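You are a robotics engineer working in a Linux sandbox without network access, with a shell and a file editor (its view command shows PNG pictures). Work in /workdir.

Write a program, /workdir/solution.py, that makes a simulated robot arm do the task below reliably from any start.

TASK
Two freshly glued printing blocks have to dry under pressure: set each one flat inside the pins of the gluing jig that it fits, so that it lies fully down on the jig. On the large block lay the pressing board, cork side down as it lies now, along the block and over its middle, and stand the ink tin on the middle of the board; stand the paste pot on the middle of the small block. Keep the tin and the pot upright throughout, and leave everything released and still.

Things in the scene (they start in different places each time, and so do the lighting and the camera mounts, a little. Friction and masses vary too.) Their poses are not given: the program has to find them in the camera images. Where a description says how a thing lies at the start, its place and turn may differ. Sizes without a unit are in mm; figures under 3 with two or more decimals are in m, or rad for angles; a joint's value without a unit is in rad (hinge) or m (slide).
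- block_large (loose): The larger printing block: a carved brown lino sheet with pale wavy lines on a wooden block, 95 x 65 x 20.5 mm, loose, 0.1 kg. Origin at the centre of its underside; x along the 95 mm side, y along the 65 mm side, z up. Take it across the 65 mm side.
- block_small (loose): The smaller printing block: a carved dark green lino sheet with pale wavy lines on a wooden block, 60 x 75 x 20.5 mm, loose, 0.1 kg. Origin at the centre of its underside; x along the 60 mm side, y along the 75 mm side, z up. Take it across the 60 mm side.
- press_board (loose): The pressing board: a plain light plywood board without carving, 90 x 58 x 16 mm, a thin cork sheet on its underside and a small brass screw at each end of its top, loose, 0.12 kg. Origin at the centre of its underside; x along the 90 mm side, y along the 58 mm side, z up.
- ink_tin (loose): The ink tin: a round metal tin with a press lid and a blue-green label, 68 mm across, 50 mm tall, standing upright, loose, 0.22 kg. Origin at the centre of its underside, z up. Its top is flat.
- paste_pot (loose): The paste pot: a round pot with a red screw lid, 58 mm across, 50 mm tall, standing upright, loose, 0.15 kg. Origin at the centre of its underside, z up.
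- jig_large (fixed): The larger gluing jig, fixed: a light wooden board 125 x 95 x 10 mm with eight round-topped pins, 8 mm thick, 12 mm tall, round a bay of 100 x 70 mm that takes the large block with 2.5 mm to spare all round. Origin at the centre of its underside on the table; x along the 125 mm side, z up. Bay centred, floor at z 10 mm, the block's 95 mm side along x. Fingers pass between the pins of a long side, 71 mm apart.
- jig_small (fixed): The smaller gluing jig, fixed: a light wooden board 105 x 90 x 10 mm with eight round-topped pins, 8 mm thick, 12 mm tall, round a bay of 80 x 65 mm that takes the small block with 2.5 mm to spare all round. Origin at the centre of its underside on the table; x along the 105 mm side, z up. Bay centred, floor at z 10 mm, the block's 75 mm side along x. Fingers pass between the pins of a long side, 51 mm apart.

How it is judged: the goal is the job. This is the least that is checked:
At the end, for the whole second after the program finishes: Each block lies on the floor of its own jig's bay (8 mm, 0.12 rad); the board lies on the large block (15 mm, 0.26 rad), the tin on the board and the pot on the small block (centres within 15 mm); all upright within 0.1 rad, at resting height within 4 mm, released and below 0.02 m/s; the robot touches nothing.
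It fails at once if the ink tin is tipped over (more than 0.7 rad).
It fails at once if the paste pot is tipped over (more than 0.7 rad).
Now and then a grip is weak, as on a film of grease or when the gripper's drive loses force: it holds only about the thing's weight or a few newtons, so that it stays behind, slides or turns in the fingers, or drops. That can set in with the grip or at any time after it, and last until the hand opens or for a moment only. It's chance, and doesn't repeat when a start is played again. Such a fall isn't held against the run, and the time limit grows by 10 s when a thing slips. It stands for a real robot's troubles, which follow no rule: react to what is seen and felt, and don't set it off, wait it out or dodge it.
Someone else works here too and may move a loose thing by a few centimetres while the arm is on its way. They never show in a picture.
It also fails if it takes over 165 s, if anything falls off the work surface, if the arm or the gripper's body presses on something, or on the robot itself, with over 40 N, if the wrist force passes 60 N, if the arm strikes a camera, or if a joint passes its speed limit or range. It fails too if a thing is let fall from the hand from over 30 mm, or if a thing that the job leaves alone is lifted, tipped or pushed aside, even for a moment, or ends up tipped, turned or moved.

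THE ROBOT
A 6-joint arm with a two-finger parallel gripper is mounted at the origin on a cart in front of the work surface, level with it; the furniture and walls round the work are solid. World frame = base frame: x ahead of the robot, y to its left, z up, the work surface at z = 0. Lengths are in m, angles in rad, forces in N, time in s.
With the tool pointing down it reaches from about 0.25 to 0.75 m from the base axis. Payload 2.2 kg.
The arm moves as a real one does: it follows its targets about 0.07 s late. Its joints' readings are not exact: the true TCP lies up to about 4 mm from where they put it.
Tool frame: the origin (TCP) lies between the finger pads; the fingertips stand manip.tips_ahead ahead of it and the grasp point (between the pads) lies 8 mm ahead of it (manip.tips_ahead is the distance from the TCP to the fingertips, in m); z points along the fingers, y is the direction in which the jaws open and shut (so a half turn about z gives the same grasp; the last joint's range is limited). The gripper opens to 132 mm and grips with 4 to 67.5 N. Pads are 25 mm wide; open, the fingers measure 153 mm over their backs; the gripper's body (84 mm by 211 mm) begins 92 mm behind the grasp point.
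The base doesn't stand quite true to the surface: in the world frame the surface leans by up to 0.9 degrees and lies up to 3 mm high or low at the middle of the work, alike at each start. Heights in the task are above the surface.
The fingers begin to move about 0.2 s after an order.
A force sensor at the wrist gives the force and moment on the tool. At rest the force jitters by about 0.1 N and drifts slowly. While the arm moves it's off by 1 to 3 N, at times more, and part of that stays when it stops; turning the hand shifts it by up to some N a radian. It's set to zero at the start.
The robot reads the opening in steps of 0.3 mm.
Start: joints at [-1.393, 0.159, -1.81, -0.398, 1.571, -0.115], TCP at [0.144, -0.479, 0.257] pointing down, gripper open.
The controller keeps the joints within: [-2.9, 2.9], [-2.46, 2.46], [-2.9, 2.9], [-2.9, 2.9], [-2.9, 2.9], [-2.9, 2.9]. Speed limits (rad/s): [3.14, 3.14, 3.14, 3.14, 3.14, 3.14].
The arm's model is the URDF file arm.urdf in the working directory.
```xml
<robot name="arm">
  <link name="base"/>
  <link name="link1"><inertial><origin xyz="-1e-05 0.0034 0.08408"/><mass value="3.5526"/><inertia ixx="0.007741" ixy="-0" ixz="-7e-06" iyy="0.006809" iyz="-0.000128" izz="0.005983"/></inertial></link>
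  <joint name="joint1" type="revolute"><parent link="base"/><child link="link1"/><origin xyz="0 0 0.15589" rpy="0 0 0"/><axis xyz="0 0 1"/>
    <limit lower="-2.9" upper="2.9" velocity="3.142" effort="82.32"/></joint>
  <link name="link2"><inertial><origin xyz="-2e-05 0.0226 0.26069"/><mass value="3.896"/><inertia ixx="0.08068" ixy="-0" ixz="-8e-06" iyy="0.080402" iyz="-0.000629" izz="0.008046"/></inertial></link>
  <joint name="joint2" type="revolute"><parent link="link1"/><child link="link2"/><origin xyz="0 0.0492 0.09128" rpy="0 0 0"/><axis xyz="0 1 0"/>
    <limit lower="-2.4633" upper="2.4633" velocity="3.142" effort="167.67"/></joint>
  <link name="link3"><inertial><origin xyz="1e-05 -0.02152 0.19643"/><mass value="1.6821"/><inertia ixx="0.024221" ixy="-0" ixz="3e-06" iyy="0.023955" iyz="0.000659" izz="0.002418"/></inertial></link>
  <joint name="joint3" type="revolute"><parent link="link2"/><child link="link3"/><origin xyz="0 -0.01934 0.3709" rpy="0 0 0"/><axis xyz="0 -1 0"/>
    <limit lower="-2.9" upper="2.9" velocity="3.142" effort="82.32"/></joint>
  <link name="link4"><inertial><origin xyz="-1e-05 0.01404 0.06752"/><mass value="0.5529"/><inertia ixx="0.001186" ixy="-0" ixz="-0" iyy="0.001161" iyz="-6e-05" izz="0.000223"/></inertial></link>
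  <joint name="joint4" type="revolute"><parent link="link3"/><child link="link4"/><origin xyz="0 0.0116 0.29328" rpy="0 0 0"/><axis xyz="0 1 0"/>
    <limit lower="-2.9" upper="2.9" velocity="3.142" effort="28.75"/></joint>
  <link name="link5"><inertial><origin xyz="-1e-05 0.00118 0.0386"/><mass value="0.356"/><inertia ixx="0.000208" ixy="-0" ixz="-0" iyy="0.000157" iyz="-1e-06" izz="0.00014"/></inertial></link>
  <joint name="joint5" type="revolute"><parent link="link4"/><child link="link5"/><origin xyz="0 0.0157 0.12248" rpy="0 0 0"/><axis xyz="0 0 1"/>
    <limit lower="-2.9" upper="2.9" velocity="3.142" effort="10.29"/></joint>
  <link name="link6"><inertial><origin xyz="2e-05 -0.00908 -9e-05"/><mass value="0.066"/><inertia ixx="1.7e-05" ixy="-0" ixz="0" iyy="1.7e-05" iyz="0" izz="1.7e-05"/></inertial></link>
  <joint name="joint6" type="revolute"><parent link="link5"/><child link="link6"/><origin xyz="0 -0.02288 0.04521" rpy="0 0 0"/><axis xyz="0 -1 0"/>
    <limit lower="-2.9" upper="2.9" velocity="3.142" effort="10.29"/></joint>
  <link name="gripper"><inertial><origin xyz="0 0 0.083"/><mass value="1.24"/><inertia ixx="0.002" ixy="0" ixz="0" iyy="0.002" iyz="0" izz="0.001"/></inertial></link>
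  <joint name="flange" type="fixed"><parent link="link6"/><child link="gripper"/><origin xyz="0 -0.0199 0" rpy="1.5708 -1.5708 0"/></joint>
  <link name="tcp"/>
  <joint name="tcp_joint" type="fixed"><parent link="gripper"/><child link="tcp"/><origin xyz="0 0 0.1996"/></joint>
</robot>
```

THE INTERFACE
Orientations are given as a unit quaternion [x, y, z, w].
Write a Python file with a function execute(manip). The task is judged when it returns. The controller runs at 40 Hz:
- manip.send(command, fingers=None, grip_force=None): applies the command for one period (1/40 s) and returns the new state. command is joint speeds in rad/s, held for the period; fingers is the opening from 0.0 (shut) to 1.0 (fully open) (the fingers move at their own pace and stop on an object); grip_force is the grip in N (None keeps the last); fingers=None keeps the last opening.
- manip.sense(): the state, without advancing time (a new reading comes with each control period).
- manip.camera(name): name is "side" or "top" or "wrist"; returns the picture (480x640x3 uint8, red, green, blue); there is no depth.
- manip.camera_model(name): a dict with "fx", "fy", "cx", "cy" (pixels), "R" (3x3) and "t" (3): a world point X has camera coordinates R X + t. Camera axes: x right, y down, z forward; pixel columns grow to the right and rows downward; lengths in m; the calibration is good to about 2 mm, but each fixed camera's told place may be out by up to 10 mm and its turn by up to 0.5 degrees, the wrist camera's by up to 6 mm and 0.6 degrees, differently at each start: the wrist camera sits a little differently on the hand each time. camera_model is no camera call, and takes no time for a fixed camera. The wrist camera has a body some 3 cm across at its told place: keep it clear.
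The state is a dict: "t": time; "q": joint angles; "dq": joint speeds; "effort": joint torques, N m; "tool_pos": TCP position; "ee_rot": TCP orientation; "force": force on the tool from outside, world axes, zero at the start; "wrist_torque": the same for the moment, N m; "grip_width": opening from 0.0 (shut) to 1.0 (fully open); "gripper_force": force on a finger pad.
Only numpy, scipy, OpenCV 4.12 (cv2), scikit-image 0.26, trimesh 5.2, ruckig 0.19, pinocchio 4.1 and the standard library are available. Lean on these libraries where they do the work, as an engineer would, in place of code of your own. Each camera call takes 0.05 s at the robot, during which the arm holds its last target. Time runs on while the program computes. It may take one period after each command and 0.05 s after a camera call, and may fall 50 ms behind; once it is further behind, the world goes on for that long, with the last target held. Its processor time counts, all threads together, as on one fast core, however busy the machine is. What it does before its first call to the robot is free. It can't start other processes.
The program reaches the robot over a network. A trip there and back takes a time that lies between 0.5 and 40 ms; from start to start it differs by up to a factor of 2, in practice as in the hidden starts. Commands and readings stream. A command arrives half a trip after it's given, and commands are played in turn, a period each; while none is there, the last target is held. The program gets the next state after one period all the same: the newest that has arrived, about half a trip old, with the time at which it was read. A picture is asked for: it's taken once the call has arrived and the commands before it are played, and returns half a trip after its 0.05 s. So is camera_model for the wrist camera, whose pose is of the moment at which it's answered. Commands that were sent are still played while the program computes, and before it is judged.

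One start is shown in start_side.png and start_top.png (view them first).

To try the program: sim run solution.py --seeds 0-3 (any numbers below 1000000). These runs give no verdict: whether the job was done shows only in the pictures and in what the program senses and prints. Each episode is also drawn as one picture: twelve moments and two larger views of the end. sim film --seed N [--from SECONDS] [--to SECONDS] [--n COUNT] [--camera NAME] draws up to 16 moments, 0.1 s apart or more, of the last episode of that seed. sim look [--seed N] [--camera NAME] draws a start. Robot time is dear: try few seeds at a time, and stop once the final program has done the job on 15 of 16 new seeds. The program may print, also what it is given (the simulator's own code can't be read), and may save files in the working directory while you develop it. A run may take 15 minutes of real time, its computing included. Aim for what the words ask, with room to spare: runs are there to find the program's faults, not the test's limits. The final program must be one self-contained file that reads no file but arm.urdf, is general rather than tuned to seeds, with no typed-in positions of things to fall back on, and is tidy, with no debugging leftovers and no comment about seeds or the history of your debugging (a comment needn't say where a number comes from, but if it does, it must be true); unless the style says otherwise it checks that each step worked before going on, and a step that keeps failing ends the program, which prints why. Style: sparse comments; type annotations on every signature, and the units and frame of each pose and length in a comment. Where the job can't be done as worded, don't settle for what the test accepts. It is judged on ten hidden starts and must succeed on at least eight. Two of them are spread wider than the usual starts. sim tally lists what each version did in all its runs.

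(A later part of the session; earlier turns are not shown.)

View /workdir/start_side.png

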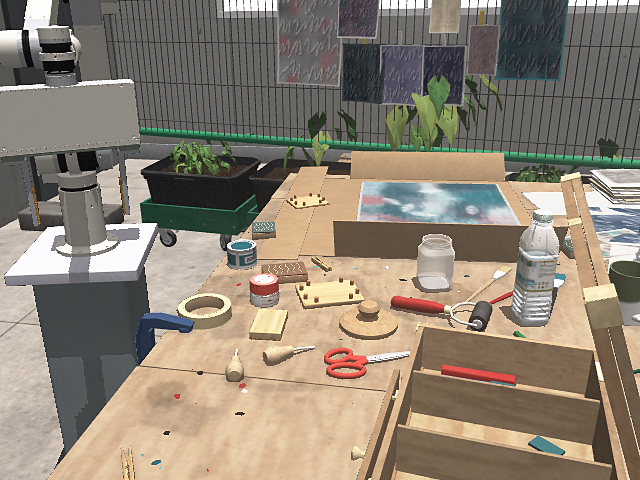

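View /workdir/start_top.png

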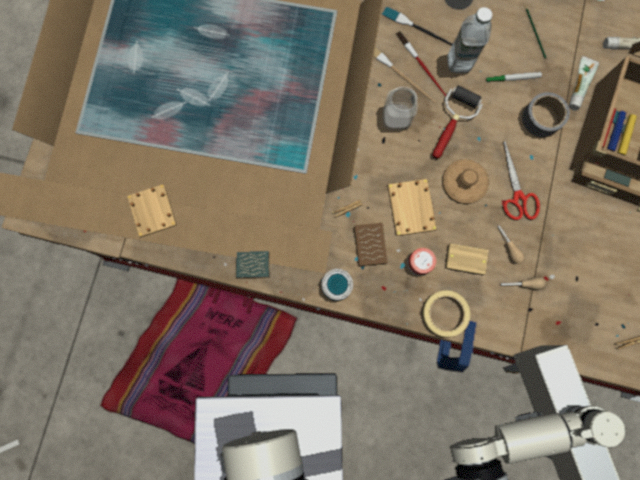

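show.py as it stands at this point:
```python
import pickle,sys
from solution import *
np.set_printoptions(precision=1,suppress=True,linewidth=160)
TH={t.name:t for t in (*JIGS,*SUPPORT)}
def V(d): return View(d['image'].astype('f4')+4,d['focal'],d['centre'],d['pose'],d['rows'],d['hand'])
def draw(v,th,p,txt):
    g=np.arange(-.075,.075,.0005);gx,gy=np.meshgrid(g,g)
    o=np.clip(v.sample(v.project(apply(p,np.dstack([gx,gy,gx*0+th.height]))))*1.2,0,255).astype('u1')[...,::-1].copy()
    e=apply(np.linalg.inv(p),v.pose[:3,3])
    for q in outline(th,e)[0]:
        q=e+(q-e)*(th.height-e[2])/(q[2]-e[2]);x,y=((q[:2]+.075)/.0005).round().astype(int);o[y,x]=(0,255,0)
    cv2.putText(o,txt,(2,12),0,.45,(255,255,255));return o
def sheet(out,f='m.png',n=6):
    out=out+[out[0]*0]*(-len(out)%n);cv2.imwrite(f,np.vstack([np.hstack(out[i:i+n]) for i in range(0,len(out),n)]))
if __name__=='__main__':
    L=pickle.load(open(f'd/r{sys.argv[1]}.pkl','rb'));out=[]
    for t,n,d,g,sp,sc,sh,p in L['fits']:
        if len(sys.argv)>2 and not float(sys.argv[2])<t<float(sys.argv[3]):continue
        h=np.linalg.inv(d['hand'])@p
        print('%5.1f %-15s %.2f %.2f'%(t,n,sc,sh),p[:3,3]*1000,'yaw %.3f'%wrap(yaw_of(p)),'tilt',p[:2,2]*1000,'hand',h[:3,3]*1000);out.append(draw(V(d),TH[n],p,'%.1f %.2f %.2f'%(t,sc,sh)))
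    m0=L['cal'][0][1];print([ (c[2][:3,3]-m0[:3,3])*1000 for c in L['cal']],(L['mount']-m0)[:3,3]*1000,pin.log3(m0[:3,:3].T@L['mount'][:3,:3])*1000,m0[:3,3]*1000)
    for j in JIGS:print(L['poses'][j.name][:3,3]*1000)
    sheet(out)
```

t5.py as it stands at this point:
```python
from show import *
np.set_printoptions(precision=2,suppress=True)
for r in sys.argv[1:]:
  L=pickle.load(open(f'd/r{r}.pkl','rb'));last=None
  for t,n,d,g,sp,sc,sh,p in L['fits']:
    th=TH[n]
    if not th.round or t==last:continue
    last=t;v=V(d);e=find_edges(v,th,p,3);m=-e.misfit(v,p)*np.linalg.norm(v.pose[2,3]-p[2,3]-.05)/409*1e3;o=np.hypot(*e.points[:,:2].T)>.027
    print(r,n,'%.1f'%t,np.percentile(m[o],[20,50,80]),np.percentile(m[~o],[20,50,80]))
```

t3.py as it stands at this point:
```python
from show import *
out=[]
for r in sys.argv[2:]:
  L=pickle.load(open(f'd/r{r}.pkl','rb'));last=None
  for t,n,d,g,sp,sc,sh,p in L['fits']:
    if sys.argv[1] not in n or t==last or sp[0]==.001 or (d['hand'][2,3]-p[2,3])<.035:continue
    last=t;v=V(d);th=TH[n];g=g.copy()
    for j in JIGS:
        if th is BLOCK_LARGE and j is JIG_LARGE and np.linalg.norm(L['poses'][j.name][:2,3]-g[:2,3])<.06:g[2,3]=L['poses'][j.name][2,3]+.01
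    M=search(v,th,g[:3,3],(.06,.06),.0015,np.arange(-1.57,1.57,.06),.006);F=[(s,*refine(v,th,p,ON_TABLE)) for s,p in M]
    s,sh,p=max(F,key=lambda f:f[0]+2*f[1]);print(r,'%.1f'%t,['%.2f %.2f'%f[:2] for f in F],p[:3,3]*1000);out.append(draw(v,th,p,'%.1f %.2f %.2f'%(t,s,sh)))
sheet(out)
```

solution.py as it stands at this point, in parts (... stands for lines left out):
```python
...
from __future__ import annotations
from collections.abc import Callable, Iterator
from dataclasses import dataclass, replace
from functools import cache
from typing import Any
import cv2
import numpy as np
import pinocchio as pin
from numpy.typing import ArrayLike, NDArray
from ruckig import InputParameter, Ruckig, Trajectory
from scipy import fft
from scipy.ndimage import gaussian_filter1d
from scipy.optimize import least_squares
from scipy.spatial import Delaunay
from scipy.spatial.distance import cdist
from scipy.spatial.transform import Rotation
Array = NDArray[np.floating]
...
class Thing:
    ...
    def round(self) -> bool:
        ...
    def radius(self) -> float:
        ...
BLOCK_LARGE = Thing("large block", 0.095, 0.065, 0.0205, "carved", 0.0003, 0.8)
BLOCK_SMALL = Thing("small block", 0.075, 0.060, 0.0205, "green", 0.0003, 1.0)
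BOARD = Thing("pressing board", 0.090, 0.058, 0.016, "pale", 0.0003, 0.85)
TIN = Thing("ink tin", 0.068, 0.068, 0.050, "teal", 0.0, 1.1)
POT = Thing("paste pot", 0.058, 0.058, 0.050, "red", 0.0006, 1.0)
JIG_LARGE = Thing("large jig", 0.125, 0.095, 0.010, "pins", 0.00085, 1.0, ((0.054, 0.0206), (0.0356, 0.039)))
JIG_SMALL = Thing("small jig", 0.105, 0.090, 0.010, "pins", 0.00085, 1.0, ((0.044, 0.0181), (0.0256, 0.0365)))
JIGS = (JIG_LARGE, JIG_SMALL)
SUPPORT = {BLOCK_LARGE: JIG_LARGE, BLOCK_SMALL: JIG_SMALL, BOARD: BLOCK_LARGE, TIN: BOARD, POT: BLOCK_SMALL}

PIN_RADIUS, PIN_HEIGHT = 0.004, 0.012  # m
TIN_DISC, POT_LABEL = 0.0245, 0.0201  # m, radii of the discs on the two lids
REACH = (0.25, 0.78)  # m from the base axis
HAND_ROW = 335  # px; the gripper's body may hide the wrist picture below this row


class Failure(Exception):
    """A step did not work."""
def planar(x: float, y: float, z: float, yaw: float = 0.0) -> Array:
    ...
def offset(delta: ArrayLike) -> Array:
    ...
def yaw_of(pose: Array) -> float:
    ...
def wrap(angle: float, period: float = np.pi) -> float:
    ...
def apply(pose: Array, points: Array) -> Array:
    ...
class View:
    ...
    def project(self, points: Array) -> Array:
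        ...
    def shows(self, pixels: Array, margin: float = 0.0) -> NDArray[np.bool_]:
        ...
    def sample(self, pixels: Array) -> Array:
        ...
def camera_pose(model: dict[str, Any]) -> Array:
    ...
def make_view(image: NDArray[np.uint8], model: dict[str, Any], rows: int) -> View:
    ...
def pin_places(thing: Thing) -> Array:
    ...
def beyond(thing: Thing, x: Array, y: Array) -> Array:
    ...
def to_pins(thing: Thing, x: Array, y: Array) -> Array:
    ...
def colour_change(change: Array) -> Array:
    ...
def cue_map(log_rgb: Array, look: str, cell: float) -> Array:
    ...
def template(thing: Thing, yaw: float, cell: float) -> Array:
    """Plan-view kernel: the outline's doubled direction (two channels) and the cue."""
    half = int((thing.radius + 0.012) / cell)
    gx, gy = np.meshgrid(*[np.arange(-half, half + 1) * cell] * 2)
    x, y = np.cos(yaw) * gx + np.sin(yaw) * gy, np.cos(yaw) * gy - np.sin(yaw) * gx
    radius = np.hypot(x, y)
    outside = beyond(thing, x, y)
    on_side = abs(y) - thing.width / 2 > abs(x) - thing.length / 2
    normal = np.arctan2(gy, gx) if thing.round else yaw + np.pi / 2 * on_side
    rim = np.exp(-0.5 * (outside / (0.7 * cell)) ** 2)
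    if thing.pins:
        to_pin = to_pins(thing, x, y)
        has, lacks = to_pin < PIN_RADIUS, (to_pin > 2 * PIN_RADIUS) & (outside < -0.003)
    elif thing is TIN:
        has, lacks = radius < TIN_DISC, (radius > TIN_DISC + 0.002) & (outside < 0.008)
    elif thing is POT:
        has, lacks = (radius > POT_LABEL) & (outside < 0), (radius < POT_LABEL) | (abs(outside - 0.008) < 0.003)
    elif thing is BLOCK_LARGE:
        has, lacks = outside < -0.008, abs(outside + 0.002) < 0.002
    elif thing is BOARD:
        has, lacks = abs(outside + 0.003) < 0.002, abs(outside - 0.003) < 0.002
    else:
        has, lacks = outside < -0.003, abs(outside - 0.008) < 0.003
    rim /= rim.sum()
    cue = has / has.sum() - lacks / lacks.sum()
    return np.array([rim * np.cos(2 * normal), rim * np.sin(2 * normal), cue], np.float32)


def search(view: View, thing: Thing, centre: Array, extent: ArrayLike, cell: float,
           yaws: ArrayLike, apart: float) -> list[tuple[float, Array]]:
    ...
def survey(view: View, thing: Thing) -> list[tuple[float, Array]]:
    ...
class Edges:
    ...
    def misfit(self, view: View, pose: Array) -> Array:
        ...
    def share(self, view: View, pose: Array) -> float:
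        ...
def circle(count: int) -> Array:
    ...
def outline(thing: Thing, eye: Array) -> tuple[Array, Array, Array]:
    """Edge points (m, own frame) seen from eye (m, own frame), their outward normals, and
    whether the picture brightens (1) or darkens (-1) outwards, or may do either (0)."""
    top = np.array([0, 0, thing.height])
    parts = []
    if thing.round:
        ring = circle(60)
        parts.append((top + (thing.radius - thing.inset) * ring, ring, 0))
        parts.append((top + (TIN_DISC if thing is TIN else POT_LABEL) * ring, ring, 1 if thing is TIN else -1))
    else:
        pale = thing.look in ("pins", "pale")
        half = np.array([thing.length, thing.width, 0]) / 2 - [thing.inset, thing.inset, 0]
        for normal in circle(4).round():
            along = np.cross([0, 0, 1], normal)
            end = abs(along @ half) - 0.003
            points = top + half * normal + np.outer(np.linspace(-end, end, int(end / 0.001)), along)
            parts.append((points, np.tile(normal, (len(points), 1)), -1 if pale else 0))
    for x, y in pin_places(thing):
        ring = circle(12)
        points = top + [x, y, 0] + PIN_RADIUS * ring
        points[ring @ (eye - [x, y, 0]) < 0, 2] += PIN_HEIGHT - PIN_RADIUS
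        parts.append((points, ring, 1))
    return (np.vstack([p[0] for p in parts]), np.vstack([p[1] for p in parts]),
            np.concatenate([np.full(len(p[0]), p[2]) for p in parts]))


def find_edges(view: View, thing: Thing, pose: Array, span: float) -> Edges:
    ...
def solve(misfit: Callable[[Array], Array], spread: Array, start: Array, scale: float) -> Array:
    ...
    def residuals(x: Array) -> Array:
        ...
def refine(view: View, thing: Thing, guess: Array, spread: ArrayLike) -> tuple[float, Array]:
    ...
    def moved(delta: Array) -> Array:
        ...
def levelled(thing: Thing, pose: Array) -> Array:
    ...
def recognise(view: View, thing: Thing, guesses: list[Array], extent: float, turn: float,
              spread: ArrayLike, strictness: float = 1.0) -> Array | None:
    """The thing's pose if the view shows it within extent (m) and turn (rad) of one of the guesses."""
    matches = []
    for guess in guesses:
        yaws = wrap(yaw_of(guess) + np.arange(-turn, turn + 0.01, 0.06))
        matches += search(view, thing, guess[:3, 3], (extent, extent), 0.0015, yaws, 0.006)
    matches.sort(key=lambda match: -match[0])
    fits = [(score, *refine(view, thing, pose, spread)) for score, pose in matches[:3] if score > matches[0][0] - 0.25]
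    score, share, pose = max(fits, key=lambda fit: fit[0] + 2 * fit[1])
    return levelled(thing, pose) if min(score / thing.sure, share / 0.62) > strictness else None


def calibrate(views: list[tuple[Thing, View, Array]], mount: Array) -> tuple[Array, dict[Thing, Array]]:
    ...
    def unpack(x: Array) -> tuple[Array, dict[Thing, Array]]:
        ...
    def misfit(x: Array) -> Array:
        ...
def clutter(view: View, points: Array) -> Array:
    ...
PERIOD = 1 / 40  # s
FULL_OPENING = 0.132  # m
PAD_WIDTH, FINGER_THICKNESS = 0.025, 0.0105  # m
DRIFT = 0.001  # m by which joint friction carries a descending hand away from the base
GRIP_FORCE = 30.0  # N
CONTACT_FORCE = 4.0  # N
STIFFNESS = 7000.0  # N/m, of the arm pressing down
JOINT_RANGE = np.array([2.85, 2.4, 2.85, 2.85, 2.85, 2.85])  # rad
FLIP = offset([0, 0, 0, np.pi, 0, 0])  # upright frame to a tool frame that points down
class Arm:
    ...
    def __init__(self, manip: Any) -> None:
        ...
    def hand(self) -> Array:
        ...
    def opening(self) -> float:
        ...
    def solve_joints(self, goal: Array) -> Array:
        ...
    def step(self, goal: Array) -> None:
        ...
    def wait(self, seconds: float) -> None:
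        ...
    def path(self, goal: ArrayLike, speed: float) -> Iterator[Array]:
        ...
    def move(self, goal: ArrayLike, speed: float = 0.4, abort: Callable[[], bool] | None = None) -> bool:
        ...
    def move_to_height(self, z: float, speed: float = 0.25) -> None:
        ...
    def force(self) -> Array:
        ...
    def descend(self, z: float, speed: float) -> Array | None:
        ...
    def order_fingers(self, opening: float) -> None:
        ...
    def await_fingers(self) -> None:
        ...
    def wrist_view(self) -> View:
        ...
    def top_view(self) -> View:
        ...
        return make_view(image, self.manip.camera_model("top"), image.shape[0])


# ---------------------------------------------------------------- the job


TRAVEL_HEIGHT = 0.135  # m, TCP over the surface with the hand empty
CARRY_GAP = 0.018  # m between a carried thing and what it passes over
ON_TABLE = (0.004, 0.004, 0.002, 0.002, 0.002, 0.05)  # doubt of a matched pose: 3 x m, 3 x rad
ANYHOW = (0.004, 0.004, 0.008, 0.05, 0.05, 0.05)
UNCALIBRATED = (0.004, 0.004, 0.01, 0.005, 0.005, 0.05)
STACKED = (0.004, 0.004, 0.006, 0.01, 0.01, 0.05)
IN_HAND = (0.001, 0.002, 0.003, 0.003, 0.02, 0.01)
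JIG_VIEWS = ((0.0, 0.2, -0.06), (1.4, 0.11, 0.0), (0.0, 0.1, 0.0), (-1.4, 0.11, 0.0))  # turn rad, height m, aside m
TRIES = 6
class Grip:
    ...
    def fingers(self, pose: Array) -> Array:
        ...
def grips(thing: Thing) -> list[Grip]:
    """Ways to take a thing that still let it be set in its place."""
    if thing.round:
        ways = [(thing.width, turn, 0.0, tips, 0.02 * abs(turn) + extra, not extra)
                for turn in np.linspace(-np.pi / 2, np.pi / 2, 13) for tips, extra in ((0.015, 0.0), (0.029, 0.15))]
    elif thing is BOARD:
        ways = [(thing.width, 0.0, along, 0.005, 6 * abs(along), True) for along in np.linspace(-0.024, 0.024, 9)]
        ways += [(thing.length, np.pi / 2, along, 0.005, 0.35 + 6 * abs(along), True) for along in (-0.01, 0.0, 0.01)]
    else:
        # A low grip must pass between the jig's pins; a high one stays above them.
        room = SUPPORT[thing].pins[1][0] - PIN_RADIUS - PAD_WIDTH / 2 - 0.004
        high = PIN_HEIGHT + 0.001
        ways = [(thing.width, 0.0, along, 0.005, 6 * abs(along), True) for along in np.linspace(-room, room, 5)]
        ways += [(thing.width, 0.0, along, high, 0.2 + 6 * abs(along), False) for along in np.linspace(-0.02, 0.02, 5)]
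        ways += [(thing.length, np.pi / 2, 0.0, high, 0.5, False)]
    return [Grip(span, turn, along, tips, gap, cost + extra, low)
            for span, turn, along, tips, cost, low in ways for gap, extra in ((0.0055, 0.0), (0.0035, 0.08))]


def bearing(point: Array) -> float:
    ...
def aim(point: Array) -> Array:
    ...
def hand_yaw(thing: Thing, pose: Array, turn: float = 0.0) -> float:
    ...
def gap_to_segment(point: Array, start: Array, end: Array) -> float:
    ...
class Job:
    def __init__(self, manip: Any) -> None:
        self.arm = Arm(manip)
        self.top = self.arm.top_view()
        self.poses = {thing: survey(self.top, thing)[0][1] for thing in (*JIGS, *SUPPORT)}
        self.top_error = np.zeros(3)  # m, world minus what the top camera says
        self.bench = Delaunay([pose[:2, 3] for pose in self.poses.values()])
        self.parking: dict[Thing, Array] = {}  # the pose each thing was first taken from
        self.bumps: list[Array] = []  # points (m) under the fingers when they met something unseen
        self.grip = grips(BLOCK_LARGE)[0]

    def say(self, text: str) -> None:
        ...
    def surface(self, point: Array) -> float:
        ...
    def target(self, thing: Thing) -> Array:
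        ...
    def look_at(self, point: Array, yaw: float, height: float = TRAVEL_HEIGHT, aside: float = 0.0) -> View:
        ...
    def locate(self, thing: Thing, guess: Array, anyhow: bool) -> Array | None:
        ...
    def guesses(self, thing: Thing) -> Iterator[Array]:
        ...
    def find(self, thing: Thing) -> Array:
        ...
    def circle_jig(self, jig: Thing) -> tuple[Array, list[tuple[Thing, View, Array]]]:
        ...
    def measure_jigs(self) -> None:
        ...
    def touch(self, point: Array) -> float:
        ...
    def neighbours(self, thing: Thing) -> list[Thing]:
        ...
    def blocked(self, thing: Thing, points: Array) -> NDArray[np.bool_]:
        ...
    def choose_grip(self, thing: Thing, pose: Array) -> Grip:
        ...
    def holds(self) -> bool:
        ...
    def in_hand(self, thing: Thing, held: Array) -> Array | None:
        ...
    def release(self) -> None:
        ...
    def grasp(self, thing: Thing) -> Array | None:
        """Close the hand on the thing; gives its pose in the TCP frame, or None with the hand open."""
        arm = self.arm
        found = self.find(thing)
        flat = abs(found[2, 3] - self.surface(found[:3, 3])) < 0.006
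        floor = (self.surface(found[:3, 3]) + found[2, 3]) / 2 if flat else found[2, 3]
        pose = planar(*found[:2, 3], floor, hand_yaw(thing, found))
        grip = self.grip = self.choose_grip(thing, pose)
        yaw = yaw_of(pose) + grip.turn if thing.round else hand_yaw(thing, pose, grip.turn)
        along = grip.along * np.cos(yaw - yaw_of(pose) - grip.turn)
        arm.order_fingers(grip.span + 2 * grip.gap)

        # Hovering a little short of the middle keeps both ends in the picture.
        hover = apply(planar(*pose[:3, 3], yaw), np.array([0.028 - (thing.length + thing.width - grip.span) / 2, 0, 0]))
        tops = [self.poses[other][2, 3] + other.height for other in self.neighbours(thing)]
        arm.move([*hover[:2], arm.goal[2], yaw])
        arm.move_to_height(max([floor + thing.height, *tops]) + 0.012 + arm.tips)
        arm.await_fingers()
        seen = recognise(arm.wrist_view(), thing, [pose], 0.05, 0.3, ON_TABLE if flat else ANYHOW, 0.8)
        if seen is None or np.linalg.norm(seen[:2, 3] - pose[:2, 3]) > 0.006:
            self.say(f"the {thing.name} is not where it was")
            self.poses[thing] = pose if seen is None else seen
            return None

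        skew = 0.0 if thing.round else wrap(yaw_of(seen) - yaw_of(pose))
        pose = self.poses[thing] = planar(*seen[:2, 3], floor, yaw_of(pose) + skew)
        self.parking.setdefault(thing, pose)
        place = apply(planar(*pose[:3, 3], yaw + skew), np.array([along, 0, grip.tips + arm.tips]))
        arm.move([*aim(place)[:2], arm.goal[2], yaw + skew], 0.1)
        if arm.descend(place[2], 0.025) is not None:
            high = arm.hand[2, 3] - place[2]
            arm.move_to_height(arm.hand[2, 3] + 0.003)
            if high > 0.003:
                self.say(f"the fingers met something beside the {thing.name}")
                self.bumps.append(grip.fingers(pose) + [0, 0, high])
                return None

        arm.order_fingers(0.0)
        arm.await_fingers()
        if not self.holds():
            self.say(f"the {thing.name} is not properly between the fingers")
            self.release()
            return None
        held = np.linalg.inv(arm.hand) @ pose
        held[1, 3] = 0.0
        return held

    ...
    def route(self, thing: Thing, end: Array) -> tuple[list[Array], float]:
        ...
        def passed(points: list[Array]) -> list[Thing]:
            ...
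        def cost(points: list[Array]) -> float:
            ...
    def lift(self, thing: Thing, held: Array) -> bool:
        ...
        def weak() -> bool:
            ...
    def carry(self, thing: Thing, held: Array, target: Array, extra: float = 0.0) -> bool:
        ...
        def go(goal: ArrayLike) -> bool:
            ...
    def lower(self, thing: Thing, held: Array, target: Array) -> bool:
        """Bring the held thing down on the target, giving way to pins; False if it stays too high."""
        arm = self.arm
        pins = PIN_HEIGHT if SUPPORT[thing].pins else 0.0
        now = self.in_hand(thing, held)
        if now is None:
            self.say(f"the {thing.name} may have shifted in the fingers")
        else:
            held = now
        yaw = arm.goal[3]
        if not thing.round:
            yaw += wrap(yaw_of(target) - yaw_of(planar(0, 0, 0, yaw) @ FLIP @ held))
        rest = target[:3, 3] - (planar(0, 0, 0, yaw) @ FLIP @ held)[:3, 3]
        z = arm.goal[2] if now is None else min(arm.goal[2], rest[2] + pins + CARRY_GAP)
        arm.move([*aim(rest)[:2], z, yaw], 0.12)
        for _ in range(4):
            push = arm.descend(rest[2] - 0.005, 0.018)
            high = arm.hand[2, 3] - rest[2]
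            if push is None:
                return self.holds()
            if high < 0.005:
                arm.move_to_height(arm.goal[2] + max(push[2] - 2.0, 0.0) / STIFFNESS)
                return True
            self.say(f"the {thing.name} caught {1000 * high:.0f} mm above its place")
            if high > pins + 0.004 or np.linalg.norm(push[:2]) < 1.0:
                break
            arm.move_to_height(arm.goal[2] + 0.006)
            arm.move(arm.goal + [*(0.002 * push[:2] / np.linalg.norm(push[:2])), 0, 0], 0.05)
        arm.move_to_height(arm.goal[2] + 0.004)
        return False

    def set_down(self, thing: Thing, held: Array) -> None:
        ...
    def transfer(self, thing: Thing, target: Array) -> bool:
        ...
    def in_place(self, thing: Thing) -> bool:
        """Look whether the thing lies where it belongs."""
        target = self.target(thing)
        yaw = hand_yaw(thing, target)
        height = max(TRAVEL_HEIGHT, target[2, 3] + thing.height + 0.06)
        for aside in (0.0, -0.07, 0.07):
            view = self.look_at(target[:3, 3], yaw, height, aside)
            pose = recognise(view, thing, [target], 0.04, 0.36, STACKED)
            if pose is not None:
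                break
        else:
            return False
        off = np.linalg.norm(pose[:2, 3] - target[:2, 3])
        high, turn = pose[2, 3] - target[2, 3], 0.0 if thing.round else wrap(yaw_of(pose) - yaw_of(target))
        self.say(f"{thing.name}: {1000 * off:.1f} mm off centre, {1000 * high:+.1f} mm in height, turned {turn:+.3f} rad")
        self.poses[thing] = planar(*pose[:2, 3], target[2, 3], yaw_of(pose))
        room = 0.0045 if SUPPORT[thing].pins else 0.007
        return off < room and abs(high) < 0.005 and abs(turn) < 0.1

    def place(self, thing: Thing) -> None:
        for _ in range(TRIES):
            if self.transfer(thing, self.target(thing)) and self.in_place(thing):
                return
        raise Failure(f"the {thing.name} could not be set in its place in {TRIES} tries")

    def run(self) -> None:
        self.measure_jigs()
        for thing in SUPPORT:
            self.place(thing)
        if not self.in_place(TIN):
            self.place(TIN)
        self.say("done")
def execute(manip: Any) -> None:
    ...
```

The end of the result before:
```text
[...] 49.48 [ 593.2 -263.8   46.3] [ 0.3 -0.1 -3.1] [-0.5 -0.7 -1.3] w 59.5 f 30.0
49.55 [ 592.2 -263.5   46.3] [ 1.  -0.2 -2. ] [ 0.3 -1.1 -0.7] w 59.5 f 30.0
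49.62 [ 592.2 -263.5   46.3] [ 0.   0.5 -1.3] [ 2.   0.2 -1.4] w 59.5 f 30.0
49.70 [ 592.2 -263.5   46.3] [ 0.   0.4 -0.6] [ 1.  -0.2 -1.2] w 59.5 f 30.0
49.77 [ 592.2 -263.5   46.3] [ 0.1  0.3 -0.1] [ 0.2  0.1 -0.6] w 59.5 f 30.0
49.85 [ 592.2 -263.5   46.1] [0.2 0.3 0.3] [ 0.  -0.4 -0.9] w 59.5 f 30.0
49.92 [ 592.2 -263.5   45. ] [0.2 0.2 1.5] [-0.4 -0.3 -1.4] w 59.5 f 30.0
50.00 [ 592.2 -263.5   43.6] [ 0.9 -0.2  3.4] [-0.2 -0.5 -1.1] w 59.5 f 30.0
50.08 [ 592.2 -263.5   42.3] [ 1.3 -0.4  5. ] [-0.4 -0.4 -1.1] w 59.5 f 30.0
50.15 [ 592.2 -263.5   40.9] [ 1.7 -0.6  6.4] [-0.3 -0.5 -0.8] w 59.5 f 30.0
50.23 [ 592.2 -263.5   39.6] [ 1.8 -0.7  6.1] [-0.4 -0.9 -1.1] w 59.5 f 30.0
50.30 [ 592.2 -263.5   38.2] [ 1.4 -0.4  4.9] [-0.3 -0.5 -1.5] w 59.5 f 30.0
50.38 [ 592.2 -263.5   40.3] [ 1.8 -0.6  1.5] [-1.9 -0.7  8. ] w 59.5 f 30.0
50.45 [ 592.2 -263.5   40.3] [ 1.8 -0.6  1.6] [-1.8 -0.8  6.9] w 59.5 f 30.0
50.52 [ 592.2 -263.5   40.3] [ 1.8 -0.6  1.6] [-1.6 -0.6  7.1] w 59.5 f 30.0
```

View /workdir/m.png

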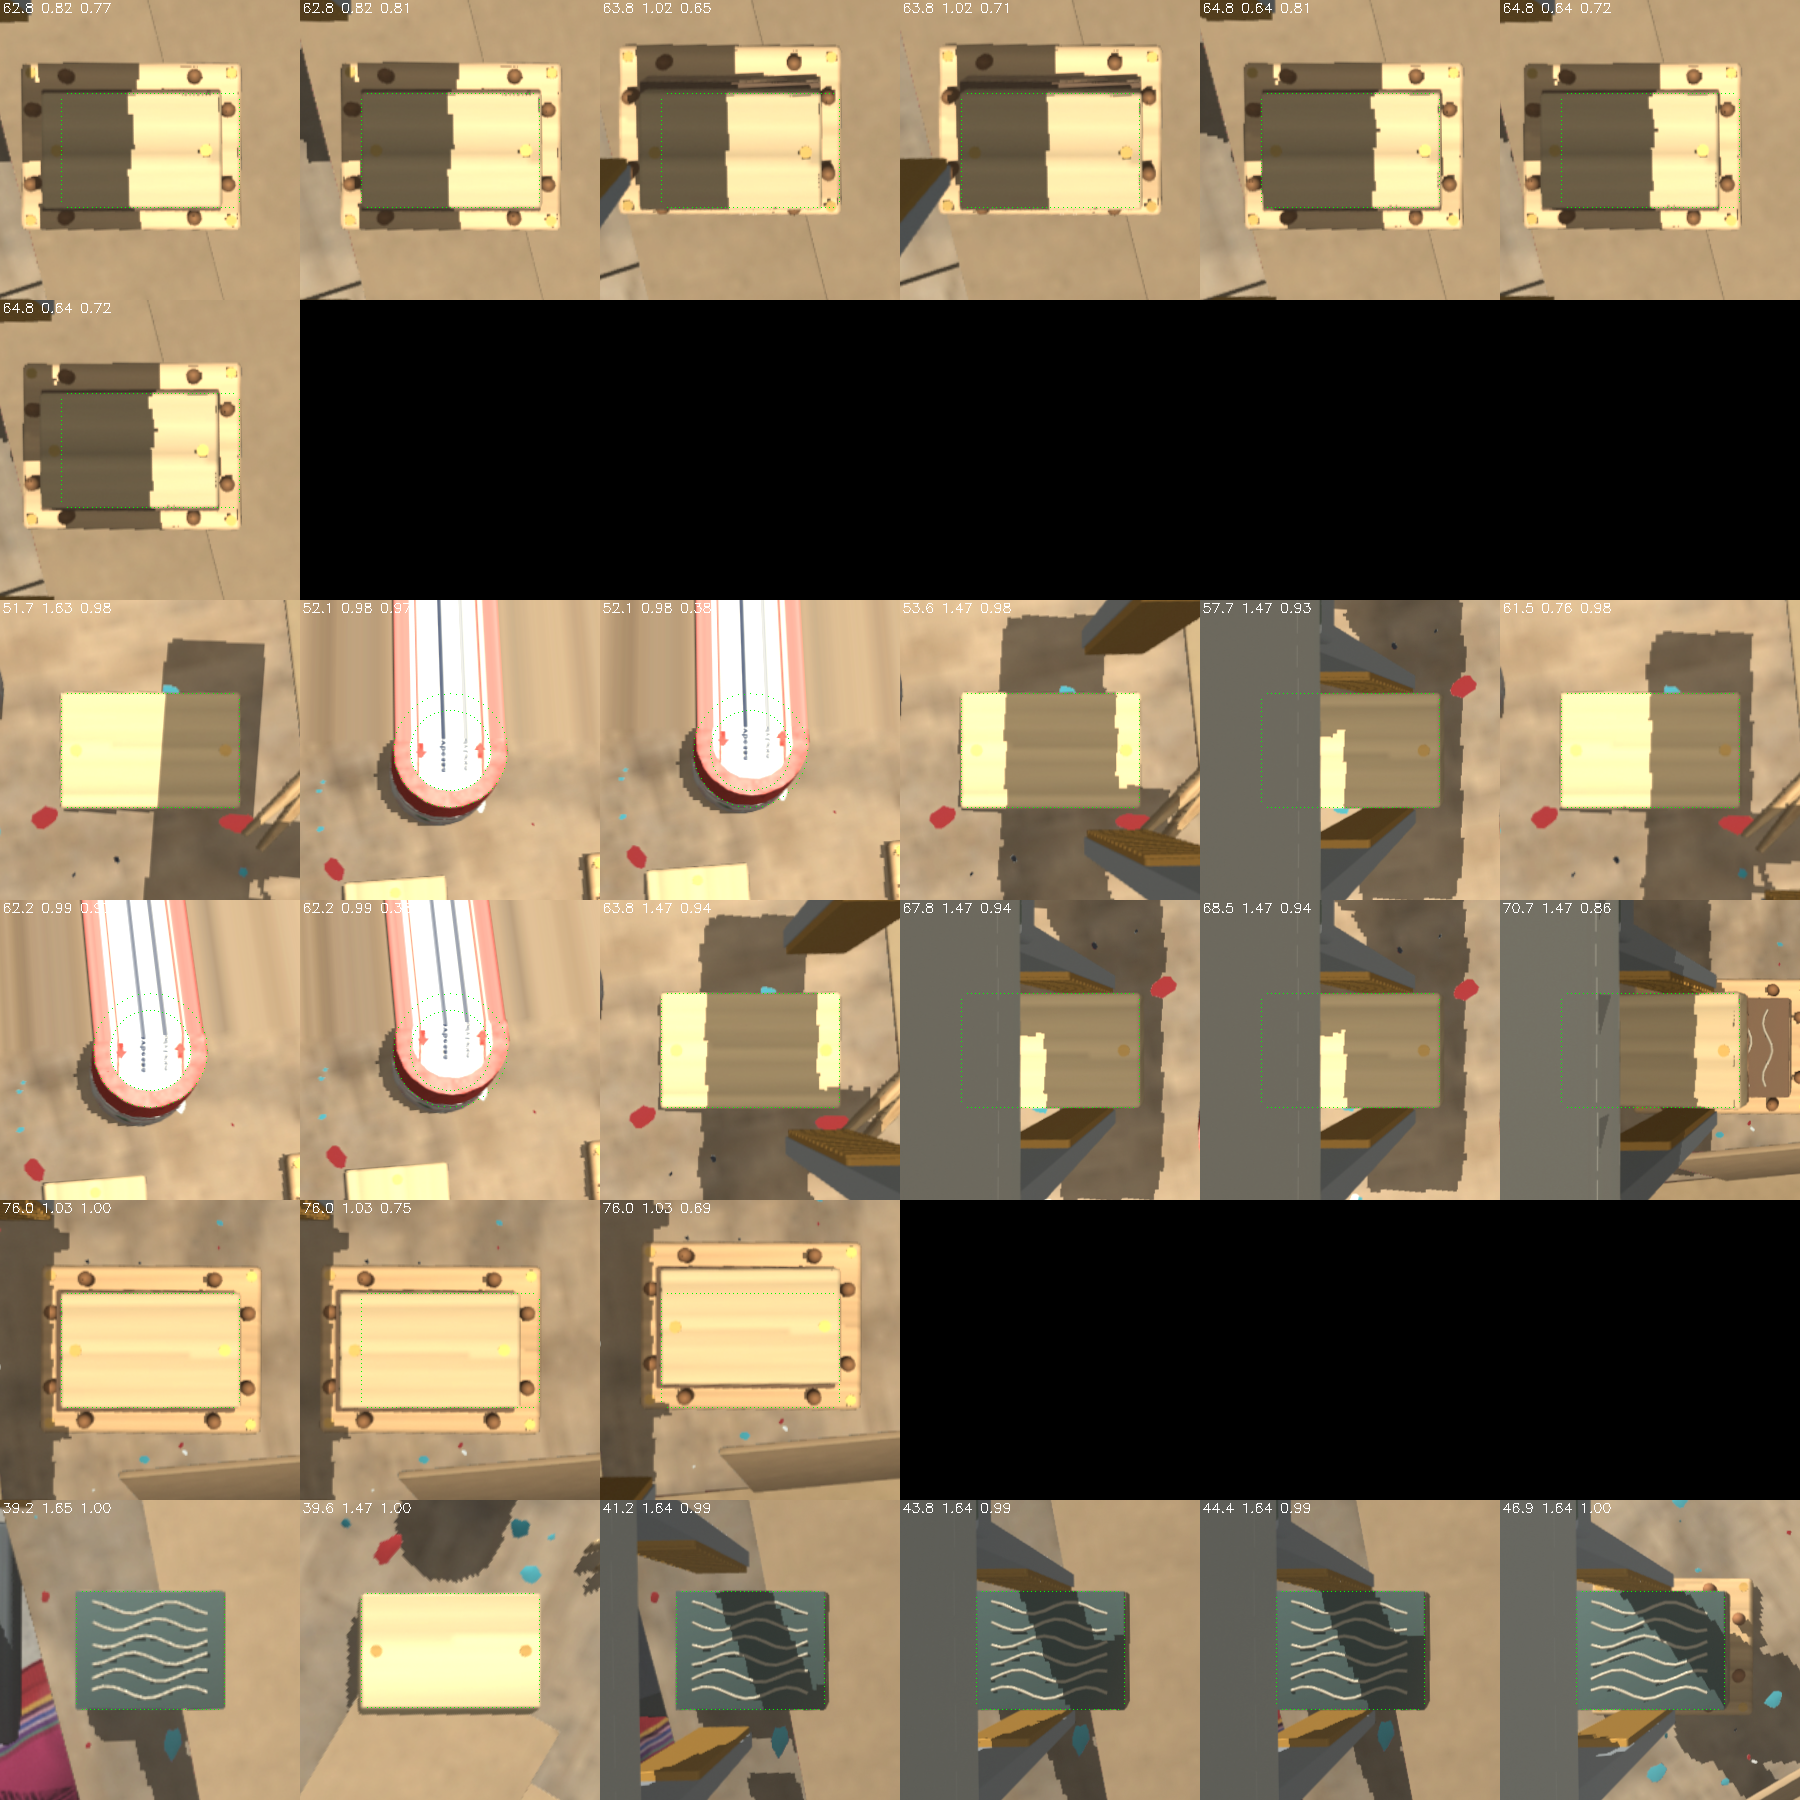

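```bash
cd /workdir; python - <<'E'
exec(open('ed.py').read())
rep("TIN_DISC, POT_LABEL =","SCREW_PLACE, SCREW_RADIUS = 0.0372, 0.003  # m, along the board from its middle\nTIN_DISC, POT_LABEL =")
rep('''    for x, y in pin_places(thing):
        ring = circle(12)''','''    if thing is BOARD:
        ring = circle(24)
        parts += [(top + [x, 0, 0] + SCREW_RADIUS * ring, ring, 0) for x in (-SCREW_PLACE, SCREW_PLACE)]
    for x, y in pin_places(thing):
        ring = circle(12)''')
rep("matches[:3] if score > matches[0][0] - 0.25]","matches[:3] if score > matches[0][0] - 0.35]")
rep("0.04, 0.36, STACKED)","0.04, 0.36, STACKED, 0.85)")
between("            high = arm.hand[2, 3] - rest[2]\n            if push is None","            self.say(f\"the {thing.name} caught",'''            if push is None or not self.holds():
                return self.holds()
            high = arm.hand[2, 3] - rest[2]
            if pins and high > SEATED and (now := self.in_hand(thing, held)) is not None:
                high -= now[2, 3] - held[2, 3]
            if not pins or high < SEATED:
                arm.move_to_height(arm.goal[2] + max(push[2] - 2.0, 0.0) / STIFFNESS)
                return True
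''')
rep("CARRY_GAP =","SEATED = 0.006  # m; a block that stops less than this above the floor is past the pins' round tops\nCARRY_GAP =")
save()
E
cat > t7.py <<'E'
from show import *
out=[]
for r in sys.argv[1:]:
  L=pickle.load(open(f'd/r{r}.pkl','rb'));last=None
  for t,n,d,g,sp,sc,sh,p in L['fits']:
    if n!=BOARD.name or t==last:continue
    last=t;v=V(d);th=BOARD
    if sp[0]==.001: print('   hand %.2f -> %.2f'%(sh,refine(v,th,g,sp)[0]));continue
    M=search(v,th,np.r_[p[:2,3],g[2,3]],(.04,.04),.0015,wrap(yaw_of(p)+np.arange(-.36,.37,.06)),.006);F=[(s,*refine(v,th,p,STACKED)) for s,p in M]
    s,sh,p=max(F,key=lambda f:f[0]+2*f[1]);print(r,'%.1f'%t,['%.2f %.2f'%f[:2] for f in F],p[:3,3]*1000)
    if g[2,3]>.02:out.append(draw(v,th,p,'%.1f %.2f %.2f'%(t,s,sh)))
sheet(out)
E
python t7.py 6 7 9 10 11 12 13 14 15
```

View /workdir/m.png

```text
6 52.9 ['1.20 0.88', '0.82 0.57', '0.80 0.50'] [ 455.2 -448.7    1.2]
6 54.6 ['1.20 0.94', '0.70 0.68', '0.68 0.54'] [ 456.6 -447.5    2.3]
   hand 0.96 -> 0.94
   hand 0.97 -> 0.93
   hand 0.97 -> 0.98
6 64.2 ['1.03 0.59', '0.96 0.89', '0.84 0.58'] [ 619.5 -228.6   31.7]
7 53.8 ['1.75 1.00', '1.11 0.46', '0.87 0.54'] [ 377.  -284.2   -0.9]
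7 55.4 ['1.51 0.99', '1.05 0.48', '0.79 0.61'] [ 377.2 -284.     0.8]
   hand 0.98 -> 0.97
   hand 0.99 -> 0.99
   hand 0.91 -> 0.90
7 66.5 ['1.21 0.72', '1.05 0.98', '0.98 0.48'] [577.5 252.6  28. ]
9 49.5 ['1.62 0.97', '0.89 0.44', '0.81 0.51'] [ 402.6 -202.5   -1.6]
9 51.1 ['1.43 0.85', '0.81 0.47', '0.77 0.55'] [ 402.8 -201.4   -2. ]
   hand 0.93 -> 0.78
   hand 0.92 -> 0.81
   hand 0.86 -> 0.79
9 60.4 ['1.09 0.96', '0.87 0.57', '0.85 0.62'] [ 646.1 -233.1   29.2]
10 48.0 ['1.40 0.97', '0.78 0.54', '0.77 0.45'] [ 452.2 -346.1   -1.3]
10 49.6 ['1.19 0.83', '0.89 0.46', '0.84 0.36'] [ 452.4 -345.    -1. ]
   hand 0.94 -> 0.96
   hand 0.97 -> 0.97
   hand 0.84 -> 0.84
10 60.7 ['0.97 0.56', '0.86 0.91', '0.79 0.58'] [569.2 251.5  27.3]
10 61.7 ['1.14 0.84', '1.14 0.62', '0.78 0.55'] [570.1 251.7  26.3]
11 51.1 ['1.55 0.99', '0.91 0.57', '0.75 0.44'] [ 417.9 -149.5   -0.4]
11 52.6 ['1.22 0.97', '0.85 0.29', '0.69 0.63'] [ 418.2 -149.     0.7]
   hand 0.95 -> 0.94
   hand 0.91 -> 0.93
   hand 0.81 -> 0.87
11 62.4 ['1.08 0.95', '0.98 0.58', '0.89 0.57'] [ 632.9 -302.1   31.2]
12 52.2 ['1.77 0.99', '1.08 0.50', '0.88 0.46'] [455.4  -1.5  -1.6]
12 54.3 ['1.68 0.91', '0.99 0.44', '0.82 0.60'] [454.9  -1.5  -1. ]
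   hand 0.88 -> 0.78
   hand 0.92 -> 0.82
   hand 0.95 -> 0.83
12 64.2 ['1.14 0.97', '0.99 0.64', '0.86 0.59'] [592.  275.   27.4]
13 21.4 ['1.41 0.86', '0.77 0.39', '0.66 0.49'] [487.1  57.2  -3.1]
13 51.6 ['1.22 0.86', '0.61 0.34', '0.59 0.34'] [486.2  57.1  -3.5]
13 53.6 ['0.95 0.63', '0.88 0.35', '0.82 0.39'] [485.1  56.9  -4.5]
   hand 0.55 -> 0.62
   hand 0.66 -> 0.72
   hand 0.85 -> 0.88
13 62.8 ['0.83 0.68', '0.76 0.86', '0.59 0.31'] [570.7 253.5  27.5]
13 63.8 ['0.99 0.56', '0.88 0.61', '0.82 0.31'] [580.8 254.6  24.2]
13 64.8 ['0.92 0.87', '0.89 0.63', '0.56 0.60'] [570.4 253.5  27.6]
13 66.7 ['0.78 0.91', '0.62 0.59', '0.58 0.39'] [570.6 253.4  28.5]
   hand 0.92 -> 0.93
   hand 0.86 -> 0.84
   hand 0.80 -> 0.83
13 74.6 ['0.87 0.92', '0.82 0.61', '0.51 0.46'] [569.2 253.5  28.2]
14 51.7 ['1.64 0.99', '0.84 0.38', '0.78 0.53'] [ 422.5 -212.7   -0.7]
14 53.6 ['1.50 0.99', '0.79 0.41', '0.75 0.44'] [ 422.5 -212.    -0.1]
   hand 0.93 -> 0.90
14 61.5 ['1.60 0.98', '0.85 0.46', '0.78 0.51'] [ 422.8 -212.7   -0.3]
14 63.8 ['1.48 0.96', '0.79 0.39', '0.73 0.40'] [ 422.8 -212.3   -0.1]
   hand 0.94 -> 0.95
   hand 0.94 -> 0.94
   hand 0.86 -> 0.85
14 76.0 ['1.06 1.00', '0.81 0.52', '0.79 0.60'] [ 599.8 -231.5   30.5]
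15 39.6 ['1.50 1.00', '0.78 0.51', '0.71 0.54'] [ 446.4 -141.3   -1.9]
15 62.4 ['1.61 1.00', '0.81 0.48', '0.75 0.58'] [ 446.4 -141.    -1.4]
15 75.9 ['1.63 0.96', '0.81 0.59', '0.80 0.46'] [ 448.2 -138.7   -1.3]
15 77.8 ['1.32 0.88', '0.79 0.39', '0.74 0.41'] [ 447.8 -138.9   -1.8]
   hand 0.93 -> 0.81
   hand 0.94 -> 0.82
   hand 0.95 -> 0.97
15 89.5 ['1.49 1.00', '0.97 0.46', '0.86 0.57'] [579.7 236.4  29.1]
```

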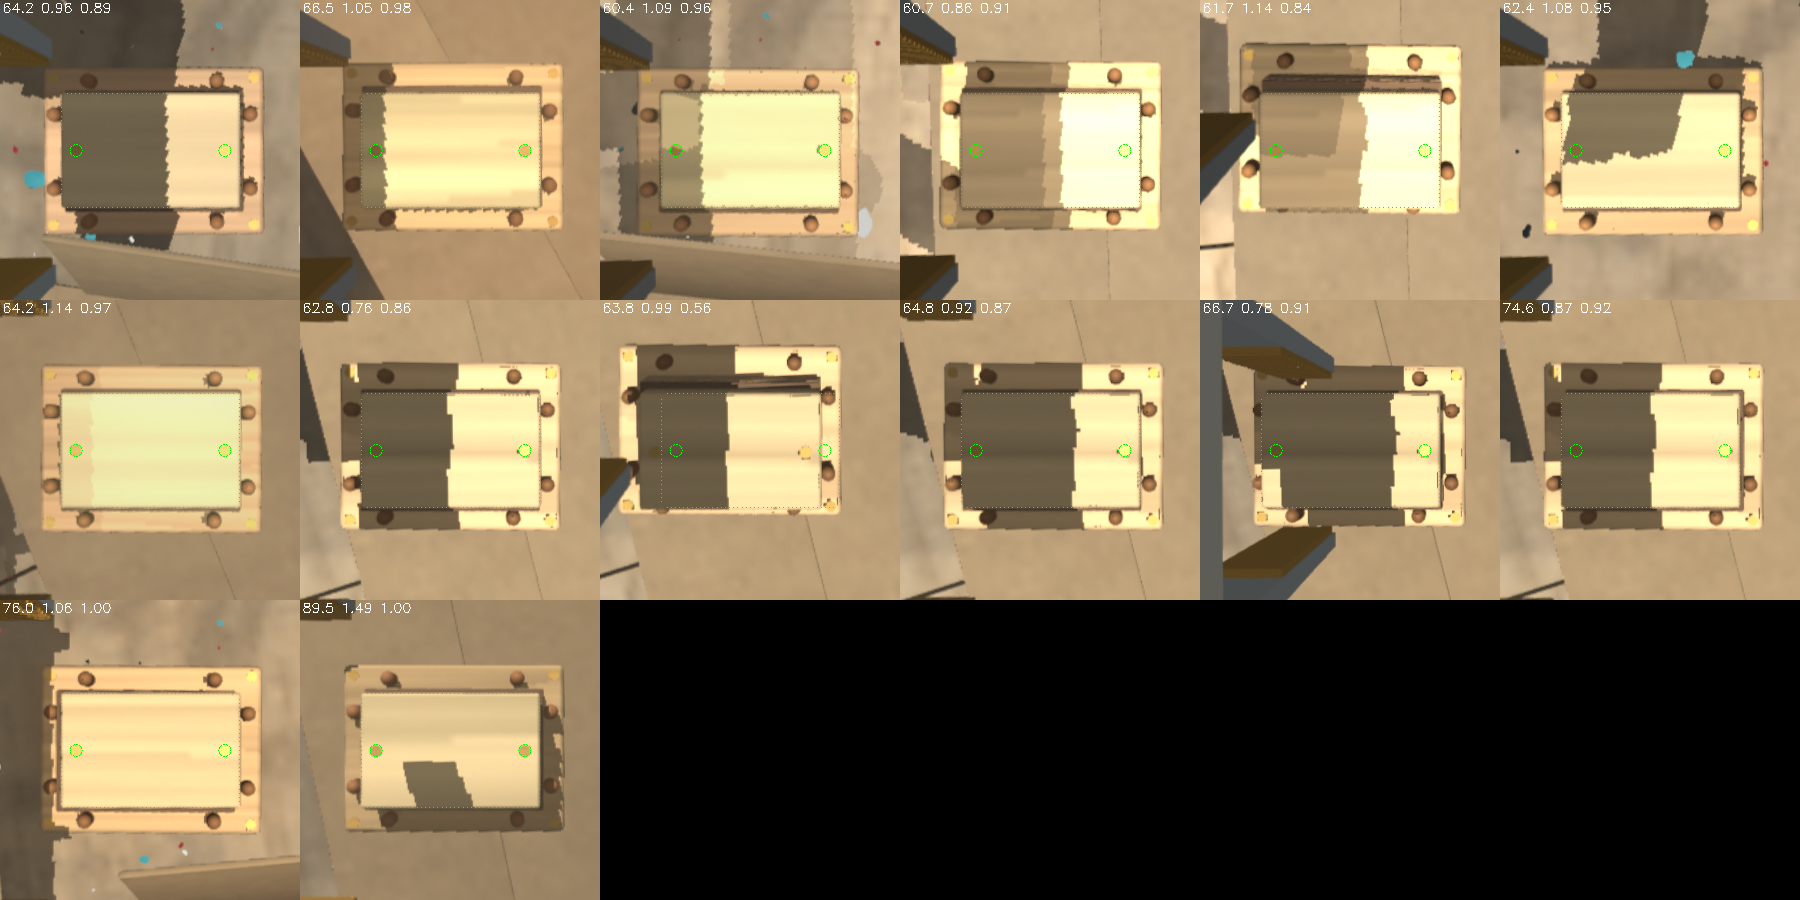

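```bash
cd /workdir; python - <<'E'
exec(open('ed.py').read())
between("        for aside in (0.0, -0.07, 0.07):\n            view = self.look_at(target","    def place(",'''        room = 0.0045 if SUPPORT[thing].pins else 0.007
        for aside in (0.0, -0.07, 0.07):
            view = self.look_at(target[:3, 3], yaw, height, aside)
            pose = recognise(view, thing, [target], 0.04, 0.36, STACKED, 0.85)
            if pose is None:
                continue
            off, high = np.linalg.norm(pose[:2, 3] - target[:2, 3]), pose[2, 3] - target[2, 3]
            turn = 0.0 if thing.round else wrap(yaw_of(pose) - yaw_of(target))
            self.say(f"{thing.name}: {1000 * off:.1f} mm off centre, {1000 * high:+.1f} mm high, turned {turn:+.2f} rad")
            self.poses[thing] = planar(*pose[:2, 3], target[2, 3], yaw_of(pose))
            if off < room and abs(high) < 0.005 and abs(turn) < 0.1:
                return True
        self.say(f"the {thing.name} is not in its place")
        return False

''')
between("        seen = recognise(arm.wrist_view()","        skew = ",'''        seen = recognise(arm.wrist_view(), thing, [pose], 0.05, 0.3, ON_TABLE if flat else ANYHOW)
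        moved = seen is not None and np.linalg.norm(seen[:2, 3] - pose[:2, 3]) > 0.006
        if moved and thing not in self.disputed:
            self.say(f"the {thing.name} is not where it was")
            self.disputed.add(thing)
            self.poses[thing] = seen
            return None
        self.disputed.discard(thing)
        if seen is None or moved:
            seen = pose  # the hand's shadow can spoil the close look

''')
rep("        self.grip = grips(","        self.disputed: set[Thing] = set()  # things whose far and close looks have just disagreed\n        self.grip = grips(")
save()
E
cat > inj.txt <<'E'
_carry=Job.carry;_N={}
def carry(self,th,held,target,extra=0.0):
    plan={'large block':.05,'paste pot':.15} if self.poses[JIG_LARGE][1,3]<0 else {'small block':.012,'pressing board':.035,'ink tin':.13}
    if th.name not in plan or th.name in _N:return _carry(self,th,held,target,extra)
    arm=self.arm;st=Arm.step
    def step(g):
        if th.name not in _N and np.linalg.norm(g[:2]-target[:2,3])<plan[th.name]+.02:_N[th.name]=0;self.say('INJECT')
        if th.name in _N:
            _N[th.name]+=1
            if _N[th.name]==1:arm.order_fingers(self.grip.span+.012)
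            if _N[th.name]==9:arm.order_fingers(0);del arm.step
        st(arm,g)
    arm.step=step
    return _carry(self,th,held,target,extra)
Job.carry=carry
E
cat dev.py inj.txt > inj.py; sim run inj.py --seeds 6,7
```

```text
seed 6: ran (135.52 s, 3.98 s of it while the program computed)
  peaks (forces smoothed over 0.04 s; joint_speed as a share of its limit): {'wrist_N': 21.71, 'joint_speed': 0.56}
  printed:
      18.8 s  jigs measured
       grip large block turn 0.00 along 0.000 tips 0.005 gap 0.0055 | top/wrist chosen 0.23 0.04 plain 0.23 0.04
      30.1 s  INJECT
      30.5 s  the large block slipped
       grip large block turn 0.00 along 0.000 tips 0.005 gap 0.0055 | top/wrist chosen 0.44 0.26 plain 0.44 0.26
      41.9 s  the large block slipped
       grip large block turn 0.00 along 0.008 tips 0.005 gap 0.0055 | top/wrist chosen 0.46 0.21 plain 0.46 0.25
      57.3 s  large block: 2.4 mm off centre, -0.4 mm high, turned -0.01 rad
       grip small block turn 0.00 along 0.000 tips 0.005 gap 0.0055 | top/wrist chosen 0.28 0.10 plain 0.28 0.10
      71.6 s  small block: 0.9 mm off centre, -0.4 mm high, turned +0.00 rad
       grip pressing board turn 0.00 along 0.000 tips 0.005 gap 0.0055 | top/wrist chosen 0.32 0.01 plain 0.32 0.01
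      84.8 s  pressing board: 1.4 mm off centre, -2.2 mm high, turned -0.00 rad
       grip ink tin turn 0.00 along 0.000 tips 0.015 gap 0.0055 | top/wrist chosen 0.25 0.17 plain 0.25 0.17
      97.5 s  ink tin: 1.3 mm off centre, -1.3 mm high, turned +0.00 rad
       grip paste pot turn 0.00 along 0.000 tips 0.015 gap 0.0055 | top/wrist chosen 0.14 0.08 plain 0.14 0.08
     108.9 s  INJECT
     109.3 s  the paste pot slipped
       grip paste pot turn 0.52 along 0.000 tips 0.015 gap 0.0055 | top/wrist chosen 0.00 0.16 plain 0.10 0.25
     117.5 s  the paste pot slipped
       grip paste pot turn 0.52 along 0.000 tips 0.015 gap 0.0055 | top/wrist chosen 0.00 0.14 plain 0.17 0.21
     132.1 s  paste pot: 4.0 mm off centre, -0.7 mm high, turned +0.00 rad
     134.0 s  ink tin: 1.0 mm off centre, -1.2 mm high, turned +0.00 rad
     134.0 s  done
    d/r17.pkl
seed 7: ran (137.67 s, 4.16 s of it while the program computed)
  peaks (forces smoothed over 0.04 s; joint_speed as a share of its limit): {'wrist_N': 23.04, 'joint_speed': 0.63}
  printed:
      18.4 s  jigs measured
       grip large block turn 0.00 along 0.008 tips 0.005 gap 0.0055 | top/wrist chosen 0.18 0.00 plain 0.18 0.05
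      36.9 s  large block: 0.8 mm off centre, +2.4 mm high, turned -0.00 rad
       grip small block turn 0.00 along 0.000 tips 0.005 gap 0.0055 | top/wrist chosen 0.26 0.08 plain 0.26 0.08
      46.3 s  INJECT
      46.7 s  the small block slipped
       grip small block turn 0.00 along 0.000 tips 0.013 gap 0.0055 | top/wrist chosen 0.47 0.33 plain 0.47 0.33
      60.1 s  small block: 1.2 mm off centre, -1.9 mm high, turned +0.02 rad
       grip pressing board turn 0.00 along -0.006 tips 0.005 gap 0.0055 | top/wrist chosen 0.22 0.02 plain 0.23 0.10
      68.0 s  the pressing board slipped
       grip pressing board turn 0.00 along -0.006 tips 0.005 gap 0.0055 | top/wrist chosen 0.31 0.00 plain 0.31 0.10
      80.2 s  INJECT
      80.6 s  the pressing board slipped
       grip pressing board turn 0.00 along -0.018 tips 0.005 gap 0.0055 | top/wrist chosen 0.40 0.18 plain 0.47 0.32
      93.8 s  pressing board: 2.2 mm off centre, -0.1 mm high, turned +0.00 rad
       grip ink tin turn 0.00 along 0.000 tips 0.015 gap 0.0055 | top/wrist chosen 0.24 0.16 plain 0.24 0.16
     102.6 s  INJECT
     103.0 s  the ink tin slipped
       grip ink tin turn 0.79 along 0.000 tips 0.015 gap 0.0055 | top/wrist chosen 0.01 0.22 plain 0.39 0.35
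     119.8 s  ink tin: 1.2 mm off centre, +1.3 mm high, turned +0.00 rad
       grip paste pot turn -0.52 along 0.000 tips 0.015 gap 0.0055 | top/wrist chosen 0.23 0.09 plain 0.19 0.18
     134.1 s  paste pot: 1.2 mm off centre, -2.2 mm high, turned +0.00 rad
     136.1 s  ink tin: 0.9 mm off centre, +1.1 mm high, turned +0.00 rad
     136.1 s  done
    d/r16.pkl
seed 6 drawn, picture: /workdir/pics/film_18_6.png
seed 7 drawn, picture: /workdir/pics/film_18_7.png
2 run
```

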